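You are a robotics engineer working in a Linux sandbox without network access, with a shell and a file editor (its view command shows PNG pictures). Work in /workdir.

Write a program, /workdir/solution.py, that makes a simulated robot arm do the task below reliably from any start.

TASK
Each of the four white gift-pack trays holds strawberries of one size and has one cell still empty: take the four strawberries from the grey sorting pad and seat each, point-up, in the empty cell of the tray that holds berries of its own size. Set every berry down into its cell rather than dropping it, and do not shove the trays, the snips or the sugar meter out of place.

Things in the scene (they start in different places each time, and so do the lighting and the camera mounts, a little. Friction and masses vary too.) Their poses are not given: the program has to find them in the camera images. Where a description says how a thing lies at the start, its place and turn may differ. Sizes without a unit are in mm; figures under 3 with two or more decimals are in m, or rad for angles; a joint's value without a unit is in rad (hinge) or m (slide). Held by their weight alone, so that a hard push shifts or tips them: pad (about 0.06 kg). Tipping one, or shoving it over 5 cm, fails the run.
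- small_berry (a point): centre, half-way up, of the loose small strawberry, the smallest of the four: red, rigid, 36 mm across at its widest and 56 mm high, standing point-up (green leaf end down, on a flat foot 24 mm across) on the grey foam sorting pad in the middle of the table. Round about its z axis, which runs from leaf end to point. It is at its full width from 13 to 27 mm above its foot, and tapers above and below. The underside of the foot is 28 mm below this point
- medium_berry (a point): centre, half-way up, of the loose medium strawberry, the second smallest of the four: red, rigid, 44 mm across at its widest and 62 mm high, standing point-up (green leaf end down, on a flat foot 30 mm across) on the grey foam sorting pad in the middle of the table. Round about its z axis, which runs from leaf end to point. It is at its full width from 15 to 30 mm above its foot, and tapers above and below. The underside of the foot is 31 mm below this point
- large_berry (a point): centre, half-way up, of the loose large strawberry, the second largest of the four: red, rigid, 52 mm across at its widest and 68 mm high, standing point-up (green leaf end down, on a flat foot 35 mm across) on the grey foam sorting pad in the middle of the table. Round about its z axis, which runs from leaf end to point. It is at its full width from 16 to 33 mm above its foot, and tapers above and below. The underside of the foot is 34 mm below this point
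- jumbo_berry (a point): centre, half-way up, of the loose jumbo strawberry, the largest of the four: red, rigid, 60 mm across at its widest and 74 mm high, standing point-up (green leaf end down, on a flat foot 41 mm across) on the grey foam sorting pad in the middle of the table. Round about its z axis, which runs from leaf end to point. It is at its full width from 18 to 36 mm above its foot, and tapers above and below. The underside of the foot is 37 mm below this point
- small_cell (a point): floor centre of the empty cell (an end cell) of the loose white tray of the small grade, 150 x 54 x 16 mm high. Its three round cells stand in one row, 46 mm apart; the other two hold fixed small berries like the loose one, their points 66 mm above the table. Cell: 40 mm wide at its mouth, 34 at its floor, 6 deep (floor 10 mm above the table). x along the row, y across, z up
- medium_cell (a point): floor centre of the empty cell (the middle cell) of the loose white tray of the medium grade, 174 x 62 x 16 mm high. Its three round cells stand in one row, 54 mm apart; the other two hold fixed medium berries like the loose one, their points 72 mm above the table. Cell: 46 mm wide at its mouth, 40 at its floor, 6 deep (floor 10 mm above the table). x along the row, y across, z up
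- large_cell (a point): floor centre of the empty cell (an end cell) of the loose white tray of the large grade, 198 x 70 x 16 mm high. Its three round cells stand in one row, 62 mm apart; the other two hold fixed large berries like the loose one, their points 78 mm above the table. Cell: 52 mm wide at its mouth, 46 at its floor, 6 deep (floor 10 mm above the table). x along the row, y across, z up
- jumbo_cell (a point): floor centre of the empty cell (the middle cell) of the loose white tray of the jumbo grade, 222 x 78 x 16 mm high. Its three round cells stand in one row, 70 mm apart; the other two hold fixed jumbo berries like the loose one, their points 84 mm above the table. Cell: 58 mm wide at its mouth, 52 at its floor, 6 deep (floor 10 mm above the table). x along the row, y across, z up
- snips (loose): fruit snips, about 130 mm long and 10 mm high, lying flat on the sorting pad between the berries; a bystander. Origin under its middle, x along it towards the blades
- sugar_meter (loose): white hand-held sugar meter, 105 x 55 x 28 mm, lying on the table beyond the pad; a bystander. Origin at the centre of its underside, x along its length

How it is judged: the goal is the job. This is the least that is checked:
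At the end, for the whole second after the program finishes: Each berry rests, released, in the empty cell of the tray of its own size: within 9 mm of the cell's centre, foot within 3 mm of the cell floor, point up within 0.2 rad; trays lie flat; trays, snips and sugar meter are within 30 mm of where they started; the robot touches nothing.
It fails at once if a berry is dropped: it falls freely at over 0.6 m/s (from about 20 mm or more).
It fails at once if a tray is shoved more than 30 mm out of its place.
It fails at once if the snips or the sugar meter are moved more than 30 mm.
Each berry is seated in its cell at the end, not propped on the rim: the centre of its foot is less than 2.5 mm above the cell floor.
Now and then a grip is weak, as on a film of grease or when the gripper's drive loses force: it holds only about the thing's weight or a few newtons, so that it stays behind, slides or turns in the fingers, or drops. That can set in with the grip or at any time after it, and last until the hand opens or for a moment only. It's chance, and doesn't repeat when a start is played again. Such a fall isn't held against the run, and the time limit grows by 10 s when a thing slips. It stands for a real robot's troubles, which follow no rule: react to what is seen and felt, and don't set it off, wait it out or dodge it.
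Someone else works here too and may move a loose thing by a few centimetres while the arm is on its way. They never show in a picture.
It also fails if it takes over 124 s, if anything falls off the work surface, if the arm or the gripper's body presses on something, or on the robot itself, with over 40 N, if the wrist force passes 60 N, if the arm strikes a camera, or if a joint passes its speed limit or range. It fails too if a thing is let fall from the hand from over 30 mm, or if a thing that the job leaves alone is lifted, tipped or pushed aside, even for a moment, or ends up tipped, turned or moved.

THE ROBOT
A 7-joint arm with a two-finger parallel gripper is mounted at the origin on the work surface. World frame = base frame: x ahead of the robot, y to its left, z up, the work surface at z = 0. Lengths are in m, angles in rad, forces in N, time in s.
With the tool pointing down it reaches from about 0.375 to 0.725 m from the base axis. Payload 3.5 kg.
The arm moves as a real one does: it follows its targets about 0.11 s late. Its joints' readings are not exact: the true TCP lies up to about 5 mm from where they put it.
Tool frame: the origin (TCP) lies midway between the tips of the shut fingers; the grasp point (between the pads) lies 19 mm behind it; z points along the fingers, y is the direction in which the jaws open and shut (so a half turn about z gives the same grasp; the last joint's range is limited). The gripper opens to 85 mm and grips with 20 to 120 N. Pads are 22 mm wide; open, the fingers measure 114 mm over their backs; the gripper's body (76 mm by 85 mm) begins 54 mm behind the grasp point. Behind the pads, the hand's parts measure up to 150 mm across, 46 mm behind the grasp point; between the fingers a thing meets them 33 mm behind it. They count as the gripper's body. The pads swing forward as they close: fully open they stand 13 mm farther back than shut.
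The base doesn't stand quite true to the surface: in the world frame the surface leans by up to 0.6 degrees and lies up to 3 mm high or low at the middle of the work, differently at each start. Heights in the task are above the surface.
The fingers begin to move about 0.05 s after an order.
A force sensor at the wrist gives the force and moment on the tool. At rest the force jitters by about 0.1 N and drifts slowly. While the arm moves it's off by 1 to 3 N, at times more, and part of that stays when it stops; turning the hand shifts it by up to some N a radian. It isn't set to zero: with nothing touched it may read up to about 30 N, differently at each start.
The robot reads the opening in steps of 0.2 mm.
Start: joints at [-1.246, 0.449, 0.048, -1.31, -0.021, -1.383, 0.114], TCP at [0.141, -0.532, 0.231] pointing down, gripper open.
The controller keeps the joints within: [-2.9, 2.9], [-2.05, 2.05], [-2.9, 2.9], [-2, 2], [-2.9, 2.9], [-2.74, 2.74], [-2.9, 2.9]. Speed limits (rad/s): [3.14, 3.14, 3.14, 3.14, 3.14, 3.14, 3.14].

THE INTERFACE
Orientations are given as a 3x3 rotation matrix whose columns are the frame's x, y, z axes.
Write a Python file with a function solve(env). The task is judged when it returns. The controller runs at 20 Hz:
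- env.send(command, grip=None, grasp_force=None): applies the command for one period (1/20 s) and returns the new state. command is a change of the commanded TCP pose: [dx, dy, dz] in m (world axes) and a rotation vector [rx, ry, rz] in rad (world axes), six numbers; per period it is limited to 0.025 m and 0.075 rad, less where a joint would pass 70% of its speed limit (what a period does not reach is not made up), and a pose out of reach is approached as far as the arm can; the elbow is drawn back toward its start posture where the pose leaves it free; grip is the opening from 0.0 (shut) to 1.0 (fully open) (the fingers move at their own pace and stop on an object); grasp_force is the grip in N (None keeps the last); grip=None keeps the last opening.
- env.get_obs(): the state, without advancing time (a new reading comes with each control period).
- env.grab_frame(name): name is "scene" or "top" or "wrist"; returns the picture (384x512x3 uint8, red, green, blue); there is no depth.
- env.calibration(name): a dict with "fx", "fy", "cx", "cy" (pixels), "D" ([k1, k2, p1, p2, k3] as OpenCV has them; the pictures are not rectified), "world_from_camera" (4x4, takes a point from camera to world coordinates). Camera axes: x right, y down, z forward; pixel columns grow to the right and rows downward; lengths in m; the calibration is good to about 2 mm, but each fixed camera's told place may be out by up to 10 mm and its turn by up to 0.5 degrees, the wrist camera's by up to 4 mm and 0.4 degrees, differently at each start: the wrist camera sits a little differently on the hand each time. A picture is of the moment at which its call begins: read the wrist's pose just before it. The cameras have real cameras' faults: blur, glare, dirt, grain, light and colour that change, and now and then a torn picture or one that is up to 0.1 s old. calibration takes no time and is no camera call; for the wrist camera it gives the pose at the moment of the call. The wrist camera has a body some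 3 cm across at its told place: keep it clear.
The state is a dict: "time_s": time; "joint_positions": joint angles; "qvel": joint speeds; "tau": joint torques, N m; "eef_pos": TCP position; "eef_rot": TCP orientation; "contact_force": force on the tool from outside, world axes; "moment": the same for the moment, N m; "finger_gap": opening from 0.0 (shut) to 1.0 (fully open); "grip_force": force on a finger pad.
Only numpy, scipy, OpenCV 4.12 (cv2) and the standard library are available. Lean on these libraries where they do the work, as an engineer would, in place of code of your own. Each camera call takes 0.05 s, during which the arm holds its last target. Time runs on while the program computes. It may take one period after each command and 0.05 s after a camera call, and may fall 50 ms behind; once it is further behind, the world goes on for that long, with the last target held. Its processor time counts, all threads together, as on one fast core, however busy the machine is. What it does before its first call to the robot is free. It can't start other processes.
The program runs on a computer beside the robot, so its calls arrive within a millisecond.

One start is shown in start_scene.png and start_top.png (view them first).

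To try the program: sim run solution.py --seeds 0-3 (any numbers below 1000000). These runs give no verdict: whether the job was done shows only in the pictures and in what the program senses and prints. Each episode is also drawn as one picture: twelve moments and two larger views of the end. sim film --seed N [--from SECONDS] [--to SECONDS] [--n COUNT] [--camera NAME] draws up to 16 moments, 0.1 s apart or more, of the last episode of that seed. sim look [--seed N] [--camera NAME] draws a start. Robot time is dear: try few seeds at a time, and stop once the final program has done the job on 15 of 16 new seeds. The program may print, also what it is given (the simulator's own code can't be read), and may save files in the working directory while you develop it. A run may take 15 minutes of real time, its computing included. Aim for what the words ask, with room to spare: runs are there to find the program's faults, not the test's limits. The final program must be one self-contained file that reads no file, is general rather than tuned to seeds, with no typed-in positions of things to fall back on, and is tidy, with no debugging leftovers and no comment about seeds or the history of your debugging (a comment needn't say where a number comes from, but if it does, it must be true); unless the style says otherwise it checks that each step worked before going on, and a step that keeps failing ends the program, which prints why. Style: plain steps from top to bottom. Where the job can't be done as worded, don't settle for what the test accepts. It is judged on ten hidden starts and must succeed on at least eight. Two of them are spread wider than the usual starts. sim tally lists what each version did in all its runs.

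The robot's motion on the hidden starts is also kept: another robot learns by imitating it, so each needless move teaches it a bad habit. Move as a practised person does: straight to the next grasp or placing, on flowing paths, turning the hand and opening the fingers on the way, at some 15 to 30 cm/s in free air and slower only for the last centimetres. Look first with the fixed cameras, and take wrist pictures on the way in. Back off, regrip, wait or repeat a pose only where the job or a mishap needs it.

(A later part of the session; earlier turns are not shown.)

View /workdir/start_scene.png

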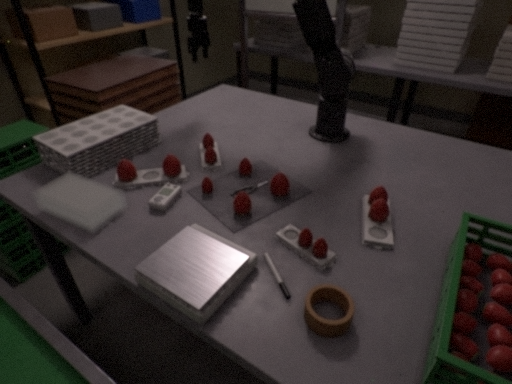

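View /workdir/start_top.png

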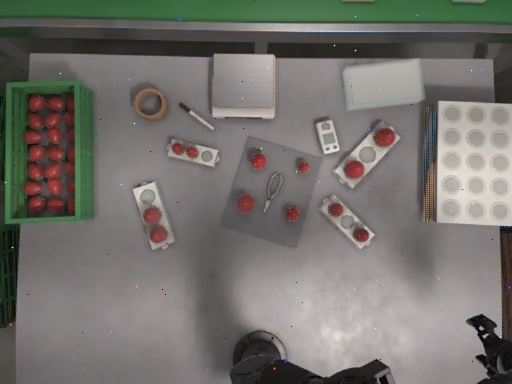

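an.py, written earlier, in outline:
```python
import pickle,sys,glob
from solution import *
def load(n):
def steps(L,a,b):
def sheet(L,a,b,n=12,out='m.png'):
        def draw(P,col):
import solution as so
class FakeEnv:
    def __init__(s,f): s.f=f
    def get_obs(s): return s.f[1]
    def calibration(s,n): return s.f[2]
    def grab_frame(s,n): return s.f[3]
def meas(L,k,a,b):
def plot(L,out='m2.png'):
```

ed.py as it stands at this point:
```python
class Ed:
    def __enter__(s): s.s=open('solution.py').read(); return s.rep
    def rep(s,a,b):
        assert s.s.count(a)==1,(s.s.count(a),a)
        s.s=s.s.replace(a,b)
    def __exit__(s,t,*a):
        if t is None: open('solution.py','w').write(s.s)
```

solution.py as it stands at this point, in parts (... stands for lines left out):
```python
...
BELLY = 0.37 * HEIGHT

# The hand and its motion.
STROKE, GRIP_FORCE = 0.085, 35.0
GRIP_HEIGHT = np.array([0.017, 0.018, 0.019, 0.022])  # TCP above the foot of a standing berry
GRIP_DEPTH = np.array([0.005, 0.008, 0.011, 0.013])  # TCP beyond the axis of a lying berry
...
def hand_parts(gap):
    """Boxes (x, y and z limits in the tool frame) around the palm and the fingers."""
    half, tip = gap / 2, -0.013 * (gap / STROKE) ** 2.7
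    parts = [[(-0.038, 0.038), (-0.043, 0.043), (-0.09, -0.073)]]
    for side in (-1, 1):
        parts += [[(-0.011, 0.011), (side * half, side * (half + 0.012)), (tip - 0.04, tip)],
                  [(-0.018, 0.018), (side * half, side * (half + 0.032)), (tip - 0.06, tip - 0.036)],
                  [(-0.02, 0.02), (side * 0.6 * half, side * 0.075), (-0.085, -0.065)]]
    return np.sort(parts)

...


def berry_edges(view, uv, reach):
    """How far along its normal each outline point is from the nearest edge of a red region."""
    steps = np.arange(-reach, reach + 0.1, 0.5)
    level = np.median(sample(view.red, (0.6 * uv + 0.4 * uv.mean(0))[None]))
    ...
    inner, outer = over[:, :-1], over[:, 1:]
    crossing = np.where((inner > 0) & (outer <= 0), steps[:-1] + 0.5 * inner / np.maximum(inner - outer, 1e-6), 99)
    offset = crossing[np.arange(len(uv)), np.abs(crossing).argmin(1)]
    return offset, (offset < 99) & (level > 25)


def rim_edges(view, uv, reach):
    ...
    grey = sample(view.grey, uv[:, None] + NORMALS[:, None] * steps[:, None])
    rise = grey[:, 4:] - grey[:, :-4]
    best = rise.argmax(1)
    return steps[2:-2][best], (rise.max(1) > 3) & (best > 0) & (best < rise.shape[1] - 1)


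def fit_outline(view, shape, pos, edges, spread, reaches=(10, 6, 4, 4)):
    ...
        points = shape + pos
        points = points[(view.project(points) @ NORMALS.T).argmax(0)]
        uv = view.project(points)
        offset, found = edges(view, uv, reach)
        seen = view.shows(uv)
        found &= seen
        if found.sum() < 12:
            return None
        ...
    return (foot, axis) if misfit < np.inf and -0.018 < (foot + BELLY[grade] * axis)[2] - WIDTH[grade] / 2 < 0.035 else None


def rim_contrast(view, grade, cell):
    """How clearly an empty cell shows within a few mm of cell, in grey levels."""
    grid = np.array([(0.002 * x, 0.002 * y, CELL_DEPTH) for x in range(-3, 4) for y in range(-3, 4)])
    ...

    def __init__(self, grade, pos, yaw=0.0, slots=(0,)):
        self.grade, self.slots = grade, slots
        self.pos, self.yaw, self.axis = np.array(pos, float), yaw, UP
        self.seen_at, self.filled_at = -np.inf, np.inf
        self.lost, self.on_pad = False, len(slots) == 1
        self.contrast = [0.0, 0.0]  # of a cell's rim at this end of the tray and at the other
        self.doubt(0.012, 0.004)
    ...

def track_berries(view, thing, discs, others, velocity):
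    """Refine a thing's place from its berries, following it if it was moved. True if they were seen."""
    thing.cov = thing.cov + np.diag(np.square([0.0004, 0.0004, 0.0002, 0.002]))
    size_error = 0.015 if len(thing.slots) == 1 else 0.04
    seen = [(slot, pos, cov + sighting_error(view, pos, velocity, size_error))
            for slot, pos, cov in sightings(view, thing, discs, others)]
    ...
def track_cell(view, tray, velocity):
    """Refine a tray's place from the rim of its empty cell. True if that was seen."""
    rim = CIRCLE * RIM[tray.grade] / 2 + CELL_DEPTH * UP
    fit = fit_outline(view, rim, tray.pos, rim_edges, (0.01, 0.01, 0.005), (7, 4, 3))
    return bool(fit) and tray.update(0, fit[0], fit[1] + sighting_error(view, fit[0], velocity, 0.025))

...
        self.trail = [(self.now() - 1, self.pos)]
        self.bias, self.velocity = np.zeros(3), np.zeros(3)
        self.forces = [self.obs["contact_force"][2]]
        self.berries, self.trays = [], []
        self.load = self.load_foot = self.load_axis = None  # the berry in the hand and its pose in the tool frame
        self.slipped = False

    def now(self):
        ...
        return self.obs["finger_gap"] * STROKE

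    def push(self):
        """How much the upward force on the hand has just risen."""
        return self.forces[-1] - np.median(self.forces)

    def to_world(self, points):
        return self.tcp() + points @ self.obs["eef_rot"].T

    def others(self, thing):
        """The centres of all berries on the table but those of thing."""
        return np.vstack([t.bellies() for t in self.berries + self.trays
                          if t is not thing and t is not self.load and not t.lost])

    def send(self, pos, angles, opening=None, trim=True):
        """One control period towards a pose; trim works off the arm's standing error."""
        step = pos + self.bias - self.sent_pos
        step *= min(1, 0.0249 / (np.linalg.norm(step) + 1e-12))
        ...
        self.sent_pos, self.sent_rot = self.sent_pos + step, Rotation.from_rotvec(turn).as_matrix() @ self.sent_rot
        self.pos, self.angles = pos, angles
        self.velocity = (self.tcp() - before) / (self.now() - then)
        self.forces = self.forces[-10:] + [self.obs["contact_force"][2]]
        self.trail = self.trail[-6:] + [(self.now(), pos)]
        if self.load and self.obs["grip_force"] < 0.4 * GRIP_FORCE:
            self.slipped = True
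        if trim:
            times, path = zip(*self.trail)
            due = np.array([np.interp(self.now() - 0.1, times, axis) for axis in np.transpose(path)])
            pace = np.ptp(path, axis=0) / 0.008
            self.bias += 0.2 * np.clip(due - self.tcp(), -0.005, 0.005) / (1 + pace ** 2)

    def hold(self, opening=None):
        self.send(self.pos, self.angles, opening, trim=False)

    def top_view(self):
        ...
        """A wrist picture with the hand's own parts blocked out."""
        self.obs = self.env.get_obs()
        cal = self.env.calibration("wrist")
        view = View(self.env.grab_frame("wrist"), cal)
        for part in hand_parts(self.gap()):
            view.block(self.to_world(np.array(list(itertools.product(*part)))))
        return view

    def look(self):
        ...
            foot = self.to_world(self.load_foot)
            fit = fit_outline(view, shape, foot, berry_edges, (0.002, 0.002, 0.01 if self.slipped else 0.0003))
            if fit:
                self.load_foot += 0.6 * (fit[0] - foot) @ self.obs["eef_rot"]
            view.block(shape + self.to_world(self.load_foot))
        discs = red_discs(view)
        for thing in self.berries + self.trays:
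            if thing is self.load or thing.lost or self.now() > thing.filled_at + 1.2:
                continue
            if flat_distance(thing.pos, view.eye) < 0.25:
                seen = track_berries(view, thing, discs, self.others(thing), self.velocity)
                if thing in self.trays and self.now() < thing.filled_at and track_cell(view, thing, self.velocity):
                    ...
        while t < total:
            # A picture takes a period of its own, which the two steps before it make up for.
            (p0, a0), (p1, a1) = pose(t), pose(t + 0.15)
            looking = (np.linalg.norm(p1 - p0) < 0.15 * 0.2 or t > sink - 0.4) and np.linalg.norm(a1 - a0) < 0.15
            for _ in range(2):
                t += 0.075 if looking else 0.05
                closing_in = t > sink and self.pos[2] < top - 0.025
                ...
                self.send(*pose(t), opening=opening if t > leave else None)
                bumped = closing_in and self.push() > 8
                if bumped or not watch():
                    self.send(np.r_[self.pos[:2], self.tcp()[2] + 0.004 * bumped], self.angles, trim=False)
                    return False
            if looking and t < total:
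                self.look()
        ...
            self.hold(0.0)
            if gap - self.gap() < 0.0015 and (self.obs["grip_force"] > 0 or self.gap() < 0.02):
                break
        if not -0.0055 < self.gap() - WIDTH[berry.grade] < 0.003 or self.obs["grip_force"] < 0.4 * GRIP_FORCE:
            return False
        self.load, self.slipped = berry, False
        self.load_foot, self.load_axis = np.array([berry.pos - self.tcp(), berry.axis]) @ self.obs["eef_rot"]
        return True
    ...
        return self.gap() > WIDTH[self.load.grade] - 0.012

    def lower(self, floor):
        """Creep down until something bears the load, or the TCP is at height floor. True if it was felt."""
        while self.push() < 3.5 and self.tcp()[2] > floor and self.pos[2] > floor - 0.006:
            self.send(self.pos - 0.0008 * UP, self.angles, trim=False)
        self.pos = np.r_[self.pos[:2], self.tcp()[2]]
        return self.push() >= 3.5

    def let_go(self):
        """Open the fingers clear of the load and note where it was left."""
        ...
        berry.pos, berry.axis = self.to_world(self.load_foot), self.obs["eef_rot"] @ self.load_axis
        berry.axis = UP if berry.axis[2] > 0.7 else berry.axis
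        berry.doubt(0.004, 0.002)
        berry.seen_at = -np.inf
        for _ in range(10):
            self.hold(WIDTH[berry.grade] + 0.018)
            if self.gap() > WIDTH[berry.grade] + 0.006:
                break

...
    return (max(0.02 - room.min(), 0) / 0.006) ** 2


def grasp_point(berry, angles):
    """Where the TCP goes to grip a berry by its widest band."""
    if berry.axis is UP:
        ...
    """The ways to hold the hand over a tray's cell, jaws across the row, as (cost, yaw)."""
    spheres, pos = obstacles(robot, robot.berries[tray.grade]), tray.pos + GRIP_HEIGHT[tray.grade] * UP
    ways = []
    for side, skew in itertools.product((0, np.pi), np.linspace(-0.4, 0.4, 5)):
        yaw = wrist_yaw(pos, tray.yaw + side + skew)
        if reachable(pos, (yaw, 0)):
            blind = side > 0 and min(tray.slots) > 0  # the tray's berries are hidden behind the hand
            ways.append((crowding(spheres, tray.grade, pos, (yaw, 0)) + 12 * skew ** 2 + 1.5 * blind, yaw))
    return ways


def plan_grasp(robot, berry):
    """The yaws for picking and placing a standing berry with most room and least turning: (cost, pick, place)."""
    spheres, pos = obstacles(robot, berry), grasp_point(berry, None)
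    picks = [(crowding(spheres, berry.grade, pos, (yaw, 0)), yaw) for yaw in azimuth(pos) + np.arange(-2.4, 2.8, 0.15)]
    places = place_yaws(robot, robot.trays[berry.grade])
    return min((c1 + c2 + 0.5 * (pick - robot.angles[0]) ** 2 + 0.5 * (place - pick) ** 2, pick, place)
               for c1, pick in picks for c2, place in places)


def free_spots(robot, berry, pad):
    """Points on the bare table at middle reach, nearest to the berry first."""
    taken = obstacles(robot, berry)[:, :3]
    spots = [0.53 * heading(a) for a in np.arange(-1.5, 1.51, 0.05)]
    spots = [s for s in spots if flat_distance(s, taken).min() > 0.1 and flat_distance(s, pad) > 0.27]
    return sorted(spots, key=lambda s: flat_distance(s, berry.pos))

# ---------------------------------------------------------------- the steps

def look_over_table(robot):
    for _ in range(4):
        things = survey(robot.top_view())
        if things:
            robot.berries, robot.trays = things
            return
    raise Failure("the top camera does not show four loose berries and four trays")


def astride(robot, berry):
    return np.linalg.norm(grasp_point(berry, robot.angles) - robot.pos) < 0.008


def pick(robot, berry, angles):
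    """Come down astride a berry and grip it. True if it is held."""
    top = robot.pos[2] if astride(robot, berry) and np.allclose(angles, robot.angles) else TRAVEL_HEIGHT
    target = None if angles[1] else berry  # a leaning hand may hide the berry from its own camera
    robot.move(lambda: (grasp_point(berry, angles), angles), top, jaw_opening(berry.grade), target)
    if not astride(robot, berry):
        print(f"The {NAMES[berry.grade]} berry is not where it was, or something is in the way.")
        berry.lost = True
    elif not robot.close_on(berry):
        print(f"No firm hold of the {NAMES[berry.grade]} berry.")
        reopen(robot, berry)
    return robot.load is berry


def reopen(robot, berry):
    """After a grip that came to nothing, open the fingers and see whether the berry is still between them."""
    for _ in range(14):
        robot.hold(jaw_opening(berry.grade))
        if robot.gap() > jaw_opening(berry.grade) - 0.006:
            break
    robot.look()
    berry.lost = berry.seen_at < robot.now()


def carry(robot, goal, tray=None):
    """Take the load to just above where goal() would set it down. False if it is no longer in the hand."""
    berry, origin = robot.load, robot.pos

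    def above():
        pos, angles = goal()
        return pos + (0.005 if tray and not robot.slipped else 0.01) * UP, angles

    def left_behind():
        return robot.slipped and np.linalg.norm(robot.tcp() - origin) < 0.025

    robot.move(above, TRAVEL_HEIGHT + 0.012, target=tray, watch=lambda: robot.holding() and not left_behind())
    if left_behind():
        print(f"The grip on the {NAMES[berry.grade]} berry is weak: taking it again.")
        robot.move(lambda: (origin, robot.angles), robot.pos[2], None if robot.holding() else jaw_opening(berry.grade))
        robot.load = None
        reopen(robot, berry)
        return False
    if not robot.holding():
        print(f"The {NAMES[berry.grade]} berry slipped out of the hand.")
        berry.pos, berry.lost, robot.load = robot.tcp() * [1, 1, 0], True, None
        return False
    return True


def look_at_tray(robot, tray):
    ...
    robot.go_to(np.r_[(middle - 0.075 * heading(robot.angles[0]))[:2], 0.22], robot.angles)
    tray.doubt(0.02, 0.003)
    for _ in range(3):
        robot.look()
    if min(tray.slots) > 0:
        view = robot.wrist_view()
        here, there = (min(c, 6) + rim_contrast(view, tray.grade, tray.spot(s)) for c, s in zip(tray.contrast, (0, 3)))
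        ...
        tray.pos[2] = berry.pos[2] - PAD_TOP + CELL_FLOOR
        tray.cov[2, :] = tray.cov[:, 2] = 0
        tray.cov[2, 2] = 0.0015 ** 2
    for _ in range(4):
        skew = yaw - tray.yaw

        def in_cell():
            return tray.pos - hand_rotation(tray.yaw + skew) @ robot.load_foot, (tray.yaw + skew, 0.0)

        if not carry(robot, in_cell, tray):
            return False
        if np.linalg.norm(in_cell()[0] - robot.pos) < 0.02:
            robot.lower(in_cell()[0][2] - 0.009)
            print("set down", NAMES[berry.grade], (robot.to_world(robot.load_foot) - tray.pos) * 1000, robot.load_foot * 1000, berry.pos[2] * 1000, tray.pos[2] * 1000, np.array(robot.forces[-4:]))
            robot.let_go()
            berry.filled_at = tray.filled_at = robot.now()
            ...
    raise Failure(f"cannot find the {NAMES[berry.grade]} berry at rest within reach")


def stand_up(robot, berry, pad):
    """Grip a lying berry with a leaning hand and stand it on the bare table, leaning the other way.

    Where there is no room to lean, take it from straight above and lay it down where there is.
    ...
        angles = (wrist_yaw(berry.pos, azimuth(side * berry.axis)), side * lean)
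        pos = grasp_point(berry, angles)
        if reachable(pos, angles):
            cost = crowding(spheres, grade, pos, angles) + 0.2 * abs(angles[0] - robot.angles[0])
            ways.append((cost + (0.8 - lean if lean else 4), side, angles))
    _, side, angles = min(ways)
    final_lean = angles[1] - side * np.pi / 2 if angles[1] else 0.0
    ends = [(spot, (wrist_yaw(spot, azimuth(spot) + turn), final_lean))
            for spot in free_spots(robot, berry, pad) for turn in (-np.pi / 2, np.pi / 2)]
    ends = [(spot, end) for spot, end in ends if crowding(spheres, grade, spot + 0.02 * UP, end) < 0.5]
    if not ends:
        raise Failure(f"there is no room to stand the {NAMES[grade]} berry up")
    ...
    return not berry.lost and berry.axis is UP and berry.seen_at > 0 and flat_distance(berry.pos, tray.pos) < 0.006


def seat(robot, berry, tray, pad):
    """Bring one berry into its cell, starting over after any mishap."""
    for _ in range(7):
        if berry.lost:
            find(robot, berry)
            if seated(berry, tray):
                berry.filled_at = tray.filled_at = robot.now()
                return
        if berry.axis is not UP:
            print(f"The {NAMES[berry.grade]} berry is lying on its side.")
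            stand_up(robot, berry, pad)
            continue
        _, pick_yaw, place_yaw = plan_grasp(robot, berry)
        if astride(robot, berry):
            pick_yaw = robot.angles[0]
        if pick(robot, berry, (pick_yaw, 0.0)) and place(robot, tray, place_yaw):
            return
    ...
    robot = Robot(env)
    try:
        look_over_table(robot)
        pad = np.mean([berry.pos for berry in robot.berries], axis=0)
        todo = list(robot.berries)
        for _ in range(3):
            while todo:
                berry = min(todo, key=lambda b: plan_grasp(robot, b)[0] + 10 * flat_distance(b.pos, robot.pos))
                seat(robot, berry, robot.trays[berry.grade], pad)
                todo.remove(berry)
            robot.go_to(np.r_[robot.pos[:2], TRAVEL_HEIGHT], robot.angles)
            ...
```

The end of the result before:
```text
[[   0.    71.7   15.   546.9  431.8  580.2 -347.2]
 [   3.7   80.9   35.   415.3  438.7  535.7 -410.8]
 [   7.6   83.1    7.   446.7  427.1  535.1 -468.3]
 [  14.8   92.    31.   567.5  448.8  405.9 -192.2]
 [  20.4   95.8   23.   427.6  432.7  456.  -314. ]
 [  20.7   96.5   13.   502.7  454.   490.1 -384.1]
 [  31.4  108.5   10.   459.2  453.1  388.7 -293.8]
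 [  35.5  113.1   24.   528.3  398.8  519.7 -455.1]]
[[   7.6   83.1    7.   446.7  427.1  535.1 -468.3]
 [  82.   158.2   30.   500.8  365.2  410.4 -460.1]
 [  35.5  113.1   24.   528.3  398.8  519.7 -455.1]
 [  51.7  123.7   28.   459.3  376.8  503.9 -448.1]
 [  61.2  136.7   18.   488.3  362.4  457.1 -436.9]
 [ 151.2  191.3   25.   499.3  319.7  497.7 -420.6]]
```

```bash
cd /workdir; python3 -c "
import cv2,numpy as np
I=[cv2.resize(cv2.imread(f'L/top_{s}.png')[120:260,30:160],None,fx=3,fy=3,interpolation=cv2.INTER_CUBIC) for s in (15,35,7,10)]+[cv2.resize(cv2.imread(f'L/top_{s}.png')[120:260,350:480],None,fx=3,fy=3,interpolation=cv2.INTER_CUBIC) for s in (7,30,24,28)]
cv2.imwrite('m.png',np.vstack([np.hstack(I[:4]),np.hstack(I[4:])]))"
```

View /workdir/m.png

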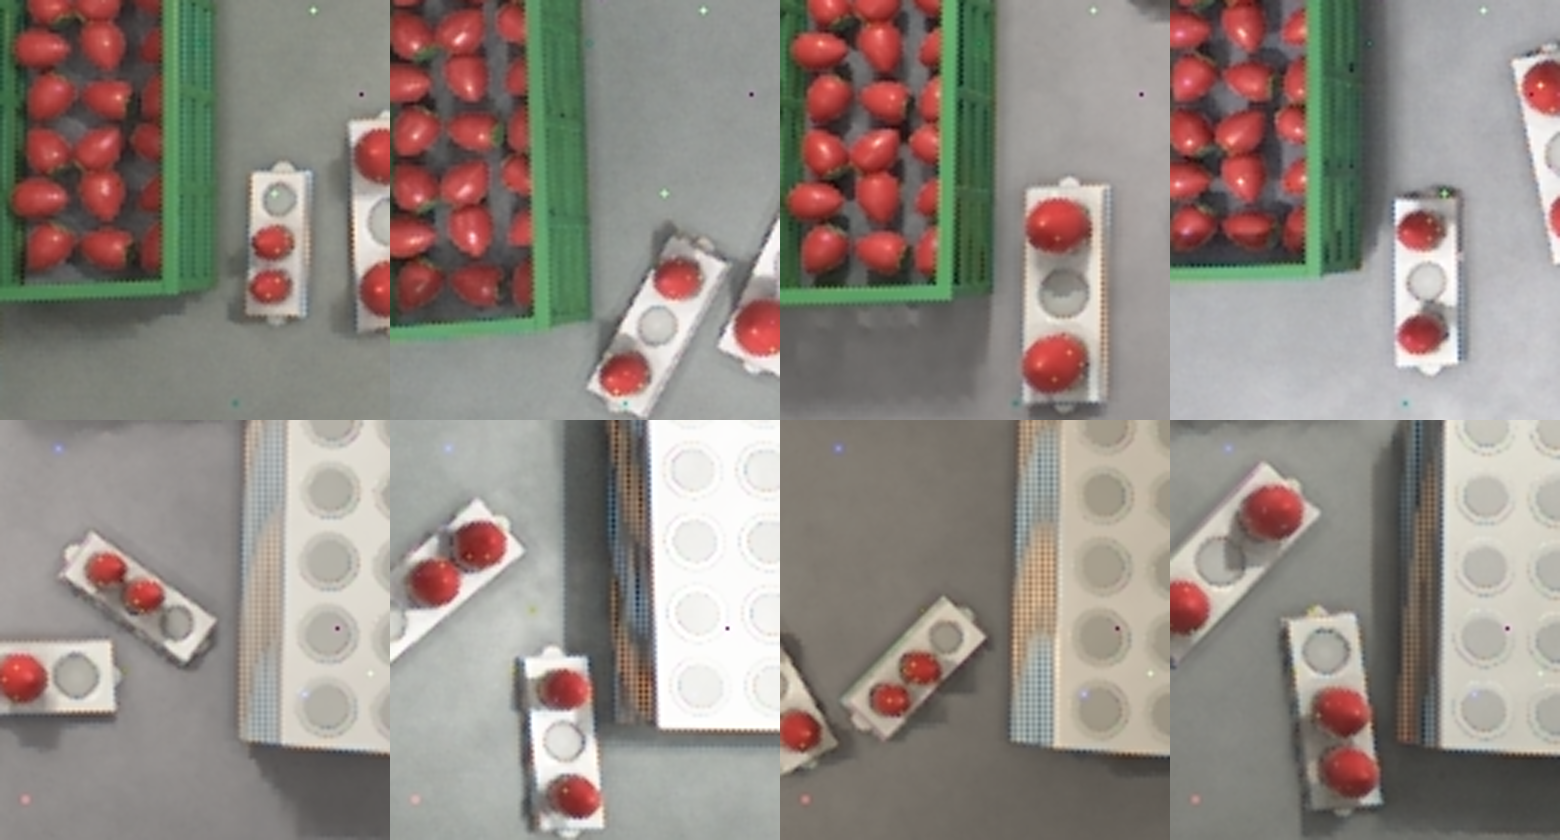

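```bash
cd /workdir; python3 -c "
from an import *
I=[]
for n,t,k in (('216773851',13.59,3),('216773851',13.74,3),('216773873',23.38,1),('216773802',23.54,2)):
    L=load(n);s=min(L['states'],key=lambda s:abs(s['t']-t));f=L['frames'][s['n']-1];v=Robot(FakeEnv(f)).wrist_view()
    im=np.dstack([np.clip(v.red*3+60,0,255)]*3).astype(np.uint8);im[v.blocked>0,0]=120
    P=SHAPES[k]+s['things'][k][0];uv=v.project(P);uv=uv[(uv@NORMALS.T).argmax(0)];o,fd=berry_edges(v,uv,6)
    im=cv2.resize(im,None,fx=4,fy=4,interpolation=0)
    for u,oo,ff,nn in zip(uv,o,fd,NORMALS):
        cv2.circle(im,tuple((u*4+2).astype(int)),2,(0,255,0),-1)
        if ff: cv2.circle(im,tuple(((u+oo*nn)*4+2).astype(int)),2,(0,0,255),-1)
    I.append(im[680:1400,800:1520])
cv2.imwrite('m.png',np.vstack([np.hstack(I[:2]),np.hstack(I[2:])]))"
```

View /workdir/m.png

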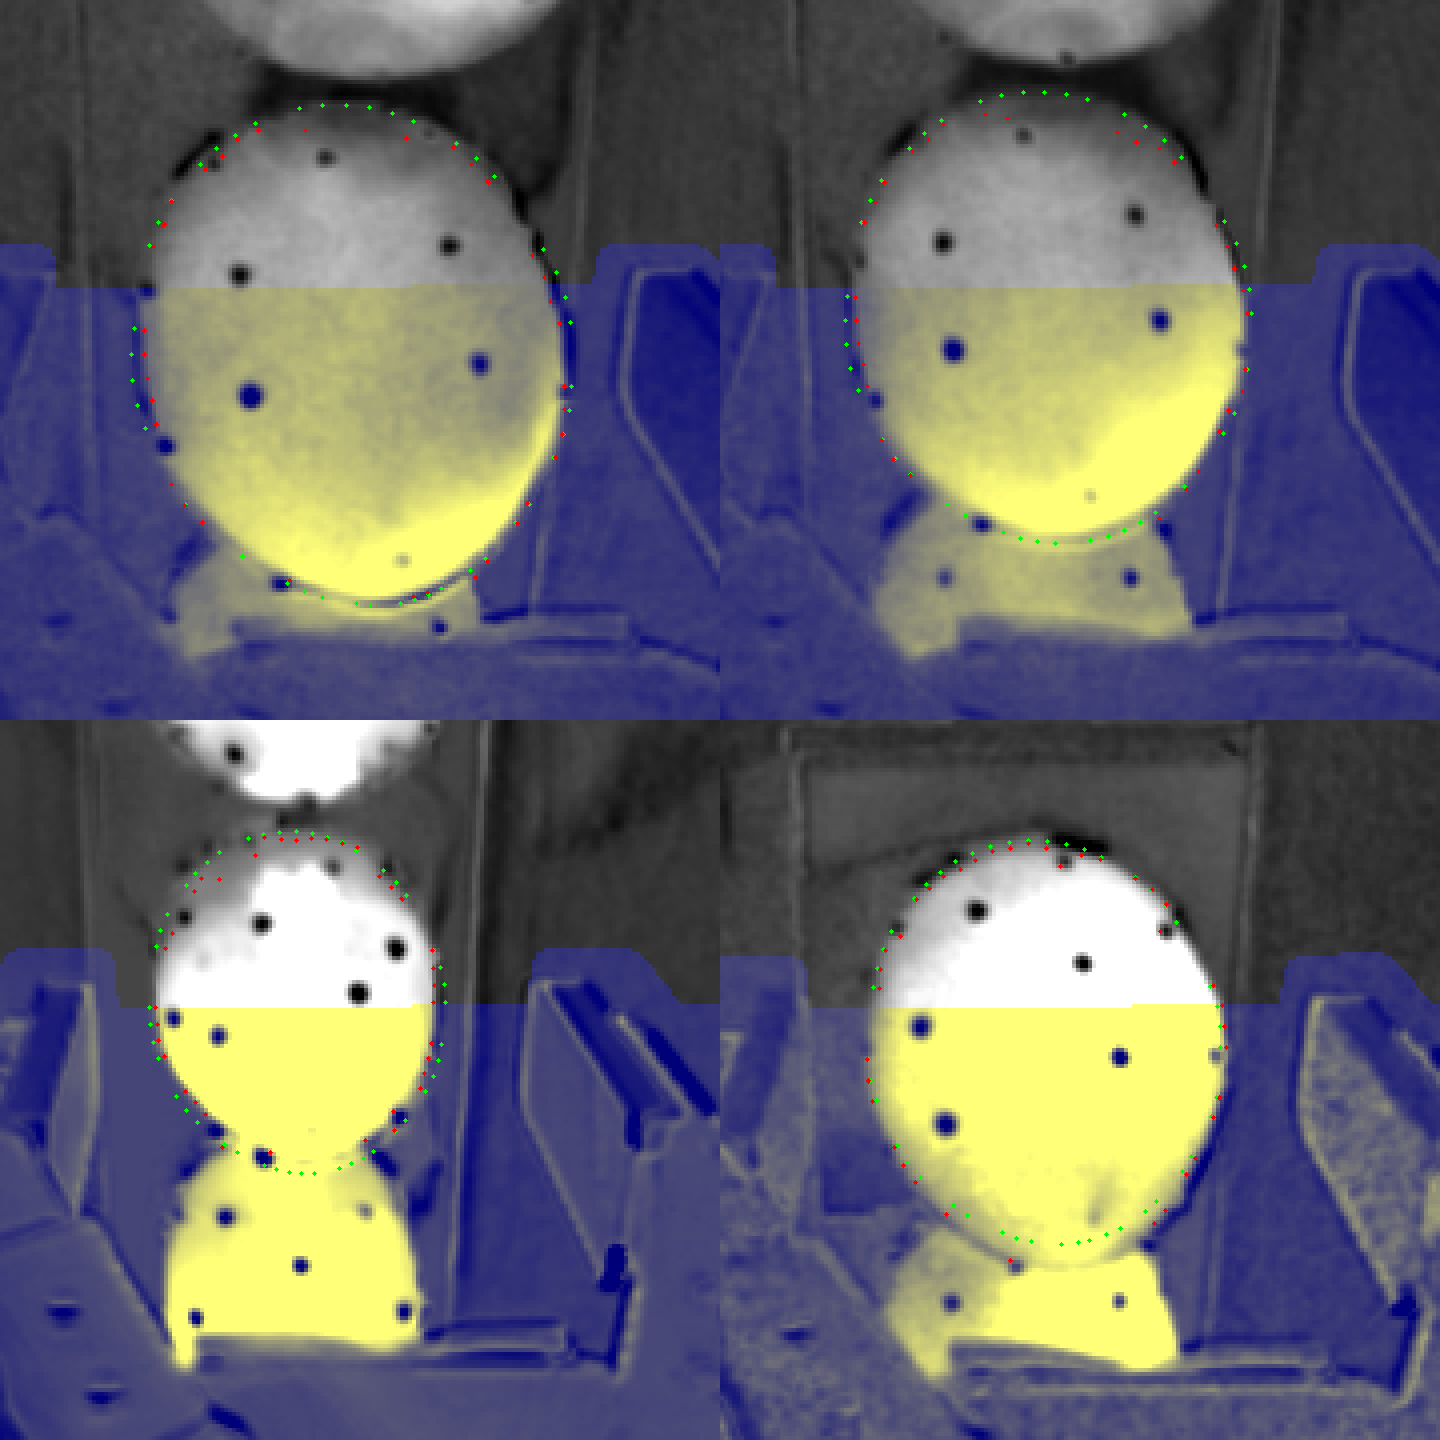

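```bash
cd /workdir; python3 - <<'E'
from ed import Ed
with Ed() as rep:
    rep("STROKE, GRIP_FORCE = 0.085, 35.0","STROKE, GRIP_FORCE, WEAK_GRIP = 0.085, 24.0, 12.0")
    rep("[[(-0.038, 0.038), (-0.043, 0.043), (-0.09, -0.073)]]","[[(-0.038, 0.011), (-0.043, 0.043), (-0.09, -0.073)]]")
    rep("[(-0.02, 0.02), (side * 0.6 * half, side * 0.075), (-0.085, -0.065)]]","[(-0.018, 0.018), (side * 0.8 * half, side * 0.07), (-0.085, -0.065)]]")
    rep('''    """How far along its normal each outline point is from the nearest edge of a red region."""''','''    """For each outline point: how far out the nearest edge of red is, if there is one, and if it can show."""''')
    rep("    return offset, (offset < 99) & (level > 25)\n","    return offset, (offset < 99) & (level > 25), over.min(1) < 0\n")
    rep("(best < rise.shape[1] - 1)\n","(best < rise.shape[1] - 1), True\n")
    rep("""        offset, found = edges(view, uv, reach)
        seen = view.shows(uv)
""","""        offset, found, clear = edges(view, uv, reach)
        seen = view.shows(uv) & clear
""")
    rep("(0.01, 0.01, 0.005), (7, 4, 3))","(0.01, 0.01, 0.005), (9, 5, 3, 3))")
    rep('''def rim_contrast(''','''def long_edges(view):
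    """Points on the table along the long straight edges in a top view."""
    edges = cv2.Canny(np.uint8(cv2.GaussianBlur(view.grey, (0, 0), 1.2)), 15, 30, L2gradient=True)
    lines = cv2.HoughLinesP(cv2.dilate(edges, np.ones((2, 2))), 1, 0.01, 70, minLineLength=85, maxLineGap=3)
    ends = [[view.on_plane(uv, 0.0) for uv in line.reshape(2, 2)] for line in ([] if lines is None else lines)]
    return np.vstack([np.zeros((1, 3))] + [np.linspace(a, b, 60) for a, b in ends])


def rim_contrast(''')
    rep("        self.pos, self.yaw, self.axis = np.array(pos, float), yaw, UP\n","        self.pos, self.yaw, self.axis = np.array(pos, float), yaw, UP\n        self.surveyed = self.pos.copy()\n")
    rep("""    thing.cov = thing.cov + np.diag(np.square([0.0004, 0.0004, 0.0002, 0.002]))
""","")
    rep("""        self.berries, self.trays = [], []
""","""        self.berries, self.trays, self.walls = [], [], None
        self.last_look = np.r_[self.pos, self.angles]
        self.camera_error = 0.0  # along the jaw axis, learnt from where a held berry shows
""")
    rep('''        """How much the upward force on the hand has just risen."""
        return self.forces[-1] - np.median(self.forces)''','''        """The upward force on the hand, over what it read when last moving freely."""
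        return self.obs["contact_force"][2] - np.median(self.forces)''')
    rep('''opening=None, trim=True):
        """One control period towards a pose; trim works off the arm's standing error."""''','''opening=None, free=True):
        """One control period towards a pose. In free air it also works off the arm's standing error."""''')
    rep("""        self.forces = self.forces[-10:] + [self.obs["contact_force"][2]]
""","")
    rep("""< 0.4 * GRIP_FORCE:
            self.slipped = True
        if trim:
""","""< WEAK_GRIP:
            self.slipped = True
        if free:
            self.forces = self.forces[-10:] + [self.obs["contact_force"][2]]
""")
    rep("opening, trim=False)","opening, free=False)")
    rep("""        view = View(self.env.grab_frame("wrist"), cal)
        for part in hand_parts(self.gap()):
""","""        view = View(self.env.grab_frame("wrist"), cal)
        view.eye = view.eye - self.camera_error * self.obs["eef_rot"][:, 1]
        for part in hand_parts(self.gap()):
""")
    rep("""                self.load_foot += 0.6 * (fit[0] - foot) @ self.obs["eef_rot"]
""","""                change = 0.6 * (fit[0] - foot) @ self.obs["eef_rot"]
                self.load_foot += change * [1, 0, 1]
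                self.camera_error += change[1]
""")
    rep("""        for thing in self.berries + self.trays:
            if thing is self.load""","""        moved, self.last_look = np.r_[self.pos, self.angles] - self.last_look, np.r_[self.pos, self.angles]
        drift = 0.0004 ** 2 + 0.003 ** 2 * (abs(moved[3]) + 2 * np.linalg.norm(moved[:2]))  # arm and camera errors
        for thing in self.berries + self.trays:
            thing.cov = thing.cov + np.diag([drift, drift, 0.0003 ** 2, 0.002 ** 2])
            if thing is self.load""")
    rep("""            looking = (np.linalg.norm(p1 - p0) < 0.15 * 0.2 or t > sink - 0.4) and np.linalg.norm(a1 - a0) < 0.15
""","""            looking = (flat_distance(p0, p1) < 0.15 * 0.18 or t > sink - 0.4) and np.linalg.norm(a1 - a0) < 0.15
""")
    rep("""                    self.send(np.r_[self.pos[:2], self.tcp()[2] + 0.004 * bumped], self.angles, trim=False)
""","""                    self.pos = np.r_[self.pos[:2], max(self.pos[2], self.tcp()[2] + 0.004 * bumped)]
                    self.hold()
""")
    rep("""or self.obs["grip_force"] < 0.4 * GRIP_FORCE:""","""or self.obs["grip_force"] < WEAK_GRIP:""")
    rep("""@ self.obs["eef_rot"]
        return True

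    def holding(self):
        return self.gap() > WIDTH[self.load.grade] - 0.012
""","""@ self.obs["eef_rot"]
        self.load_foot[1] = 0.0
        return True

    def holding(self):
        firm = self.obs["grip_force"] > WEAK_GRIP
        return self.gap() > (0.012 if firm else WIDTH[self.load.grade] - 0.012)
""")
    rep('''is at height floor. True if it was felt."""
        while self.push() < 3.5 and self.tcp()[2] > floor and self.pos[2] > floor - 0.006:
            self.send(self.pos - 0.0008 * UP, self.angles, trim=False)
        self.pos = np.r_[self.pos[:2], self.tcp()[2]]
        return self.push() >= 3.5
''','''is at height floor."""
        while self.push() < 4.5 and self.tcp()[2] > floor and self.pos[2] > floor - 0.006:
            self.send(self.pos - 0.0009 * UP, self.angles, free=False)
        self.pos = np.r_[self.pos[:2], self.tcp()[2]]
''')
    rep("""            self.hold(WIDTH[berry.grade] + 0.018)""","""            self.hold(WIDTH[berry.grade] + 0.015)""")
    rep('''def grasp_point(''','''def wall_crowding(walls, pos, angles):
    """A penalty for the hand's knuckles or body coming near the crate or another tall thing with a long side."""
    wall = (walls[flat_distance(walls, pos).argmin()] - pos) * [1, 1, 0]
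    widest = [(x, y, -0.08) for x in (-0.01, 0.01) for y in (-0.068, 0.068)]
    widest += [(x, 0, z) for x in (-0.042, 0.042) for z in (-0.08, -0.15, -0.22)] + [(0.09, 0, -0.14)]
    points = np.array(widest) @ hand_rotation(*angles).T
    extent = (points[points[:, 2] < 0.11] @ unit(wall)).max()
    return (max(extent + 0.019 - max(np.linalg.norm(wall), 0.066), 0) / 0.003) ** 2


def grasp_point(''')
    rep("np.linspace(-0.4, 0.4, 5)):","(0, -0.2, 0.2, -0.4, 0.4, -0.55, 0.55, -0.7, 0.7)):")
    rep("""            ways.append((crowding(spheres, tray.grade, pos, (yaw, 0)) + 12 * skew ** 2 + 1.5 * blind, yaw))
""","""            cost = crowding(spheres, tray.grade, pos, (yaw, 0)) + wall_crowding(robot.walls, pos, (yaw, 0))
            ways.append((cost + 8 * skew ** 2 + 2 * blind, yaw))
""")
    rep("""    picks = [(crowding(spheres, berry.grade, pos, (yaw, 0)), yaw) for yaw in azimuth(pos) + np.arange(-2.4, 2.8, 0.15)]
""","""    picks = [(crowding(spheres, berry.grade, pos, (yaw, 0)) + wall_crowding(robot.walls, pos, (yaw, 0)), yaw)
             for yaw in azimuth(pos) + np.arange(-2.4, 2.8, 0.2)]
""")
    rep("""    for _ in range(4):
        things = survey(robot.top_view())
        if things:
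            robot.berries, robot.trays = things
            return
    raise Failure("the top camera does not show four loose berries and four trays")
""",'''    """Find the berries, the trays and the walls beside them with the top camera."""
    for _ in range(4):
        view = robot.top_view()
        things = survey(view)
        if things:
            break
    else:
        raise Failure("the top camera does not show four loose berries and four trays")
    robot.berries, robot.trays = things
    robot.pad = np.mean([berry.pos for berry in robot.berries], axis=0)
    edges = long_edges(view)
    slots = np.array([tray.spot(slot) for tray in robot.trays for slot in (0, *tray.slots)])
    robot.walls = edges[(flat_distance(edges, robot.pad) > 0.25) & (flat_distance(edges[:, None], slots).min(1) > 0.05)]


def correct_survey(robot):
    """Take the top camera's error, known from what the wrist camera has seen, out of all the rest."""
    things = robot.berries + robot.trays
    error = np.median([t.pos - t.surveyed for t in things if t.seen_at > 0], axis=0) * [1, 1, 0]
    robot.walls, robot.survey_corrected = robot.walls + error, True
    for thing in things:
        if thing.seen_at < 0:
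            thing.pos = thing.pos + error
''')
    rep("self.berries, self.trays, self.walls = [], [], None\n","self.berries, self.trays = [], []\n        self.pad, self.walls, self.survey_corrected = None, None, False\n")
    rep("""def astride(robot, berry):
    return np.linalg.norm(grasp_point(berry, robot.angles) - robot.pos) < 0.008
""","""def straight_above(robot, berry):
    return flat_distance(grasp_point(berry, robot.angles), robot.pos) < 0.008
""")
    rep("robot.pos[2] if astride(robot, berry) and","robot.pos[2] if straight_above(robot, berry) and")
    rep("    if not astride(robot, berry):\n","    if np.linalg.norm(grasp_point(berry, angles) - robot.pos) > 0.008:\n")
    rep("        if astride(robot, berry):\n","        if straight_above(robot, berry):\n")
    rep("""        reopen(robot, berry)
    return robot.load is berry""","""        reopen(robot, berry)
    elif not robot.survey_corrected:
        correct_survey(robot)
    return robot.load is berry""")
    rep("""    robot.look()
    berry.lost = berry.seen_at < robot.now()
""","""    berry.seen_at = -np.inf
    berry.doubt(0.005, 0.002)
    berry.lost = not robot.sees(berry)
""")
    rep("""    berry, origin = robot.load, robot.pos
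""","""    berry, origin, gap = robot.load, robot.pos, robot.gap()
""")
    rep("(0.005 if tray and not robot.slipped else 0.01) * UP","(0.025 if robot.slipped else 0.005 if tray and berry.on_pad else 0.01) * UP")
    rep('''    def left_behind():
        return robot.slipped and np.linalg.norm(robot.tcp() - origin) < 0.025

    robot.move(above, TRAVEL_HEIGHT + 0.012, target=tray, watch=lambda: robot.holding() and not left_behind())
    if left_behind():
        print(f"The grip on the {NAMES[berry.grade]} berry is weak: taking it again.")
        robot.move(lambda: (origin, robot.angles), robot.pos[2], None if robot.holding() else jaw_opening(berry.grade))
        robot.load = None
        reopen(robot, berry)
        return False
    if not robot.holding():
        print(f"The {NAMES[berry.grade]} berry slipped out of the hand.")
        berry.pos, berry.lost, robot.load = robot.tcp() * [1, 1, 0], True, None
        return False
    return True
''','''    def failing_at_start():
        failing = robot.obs["grip_force"] < WEAK_GRIP or robot.gap() < gap - 0.0025
        return failing and flat_distance(robot.pos, origin) < 0.006 and robot.pos[2] < origin[2] + 0.07

    robot.move(above, TRAVEL_HEIGHT + 0.012, target=tray, watch=lambda: robot.holding() and not failing_at_start())
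    if robot.slipped and flat_distance(robot.pos, origin) < 0.006:
        print(f"The grip on the {NAMES[berry.grade]} berry gave way: taking it again.")
        for _ in range(4):
            robot.hold()
        if robot.holding():
            robot.lower(origin[2])
        robot.load = None
        reopen(robot, berry)
    elif not robot.holding():
        print(f"The {NAMES[berry.grade]} berry slipped out of the hand.")
        berry.pos, berry.lost, robot.load = robot.tcp() * [1, 1, 0], True, None
    return robot.load is berry
''')
    rep("if np.linalg.norm(in_cell()[0] - robot.pos) < 0.02:","if flat_distance(in_cell()[0], robot.pos) < 0.004 and robot.pos[2] < in_cell()[0][2] + 0.035:")
    rep("np.array(robot.forces[-4:]))","round(robot.push(), 1), round(robot.camera_error * 1000, 1), round(skew % np.pi, 2))")
    rep("def free_spots(robot, berry, pad):","def free_spots(robot, berry):")
    rep("flat_distance(s, pad)","flat_distance(s, robot.pad)")
    rep("def stand_up(robot, berry, pad):","def stand_up(robot, berry):")
    rep("free_spots(robot, berry, pad)","free_spots(robot, berry)")
    rep("cost = crowding(spheres, grade, pos, angles) + 0.2 * abs(angles[0] - robot.angles[0])\n            ways.append((cost + (0.8 - lean if lean else 4), side, angles))",
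        "cost = crowding(spheres, grade, pos, angles) + wall_crowding(robot.walls, pos, angles)\n            ways.append((cost + 0.2 * abs(angles[0] - robot.angles[0]) + (0.8 - lean if lean else 4), side, angles))")
    rep("if crowding(spheres, grade, spot + 0.02 * UP, end) < 0.5]","\n            if crowding(spheres, grade, spot + 0.02 * UP, end) + wall_crowding(robot.walls, spot, end) < 0.5]")
    rep("def seat(robot, berry, tray, pad):","def seat(robot, berry, tray):")
    rep("stand_up(robot, berry, pad)\n            continue","stand_up(robot, berry)\n            continue")
    rep("robot.trays[berry.grade], pad)","robot.trays[berry.grade])")
    rep("        pad = np.mean([berry.pos for berry in robot.berries], axis=0)\n        todo","        todo")
    rep("""            if seated(berry, tray):
                berry.filled_at = tray.filled_at = robot.now()
                return
""","""            if flat_distance(berry.pos, tray.pos) < 0.03:  # compare the two in the same pictures
                tray.doubt(0.006, 0.003)
                for _ in range(3):
                    robot.look()
                if seated(berry, tray):
                    berry.filled_at = tray.filled_at = robot.now()
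                    return
""")
E
sed -i 's/for spot, end in ends $/for spot, end in ends/' solution.py
cat > t3.py <<'E'
from an import *
log,tr=pickle.load(open(glob.glob('d/probe*')[0],'rb'));I=[]
import time
for s in range(48):
    im=cv2.imread(f'L/top_{s}.png');f=('top',log[0][1],log[0][2],im[...,::-1]);r=Robot(FakeEnv(f));t0=time.process_time();look_over_table(r);t1=time.process_time();v=r.top_view()
    for u in v.project(r.walls): cv2.circle(im,tuple(u.round().astype(int)),1,(255,0,255),-1)
    t2=time.process_time();[plan_grasp(r,b) for b in r.berries];t3=time.process_time()
    for t in r.trays:
        c,y=min(place_yaws(r,t));sk=(y-t.yaw+np.pi/2)%np.pi-np.pi/2
        if abs(sk)>.01: print(s,t.grade,round(sk,2),round(c,1),round(flat_distance(r.walls,t.pos).min()*1000))
        u=v.project(t.pos+np.outer([-.068,.068],heading(y+np.pi/2))).round().astype(int);cv2.line(im,tuple(u[0]),tuple(u[1]),(255,0,0),1)
    I.append(im[90:270,50:470])
print(t1-t0,t3-t2)
cv2.imwrite('m.png',np.vstack([np.hstack(I[i:i+4]) for i in range(4,44,4)]))
I=[]
for n,t in (('216773851',13.59),('216773873',22.38),('216773873',8.5),('216773802',8.5),('216773851',27.49),('216773873',16.5)):
    L=load(n);s=min(L['states'],key=lambda s:abs(s['t']-t));f=L['frames'][s['n']-1];v=Robot(FakeEnv(f)).wrist_view();im=f[3][...,::-1].copy();im[v.blocked>0,0]=200;I.append(im)
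cv2.imwrite('m2.png',np.vstack([np.hstack(I[:3]),np.hstack(I[3:])]))
E
python3 t3.py
```

View /workdir/m.png

View /workdir/m2.png

```text
0 0 0.4 1.7 84
15 2 0.4 1.3 254
21 2 -0.4 1.3 128
23 0 -0.4 3.6 81
24 0 -0.4 1.7 410
25 0 -0.4 1.7 431
25 2 0.4 1.3 526
35 0 0.2 0.5 164
35 1 -0.7 7.7 52
35 3 -0.2 0.3 70
39 2 0.4 1.3 360
40 0 0.2 0.3 325
43 2 0.2 0.3 311
44 2 0.2 0.3 268
0.11456118399999937 0.07573277000000012
```

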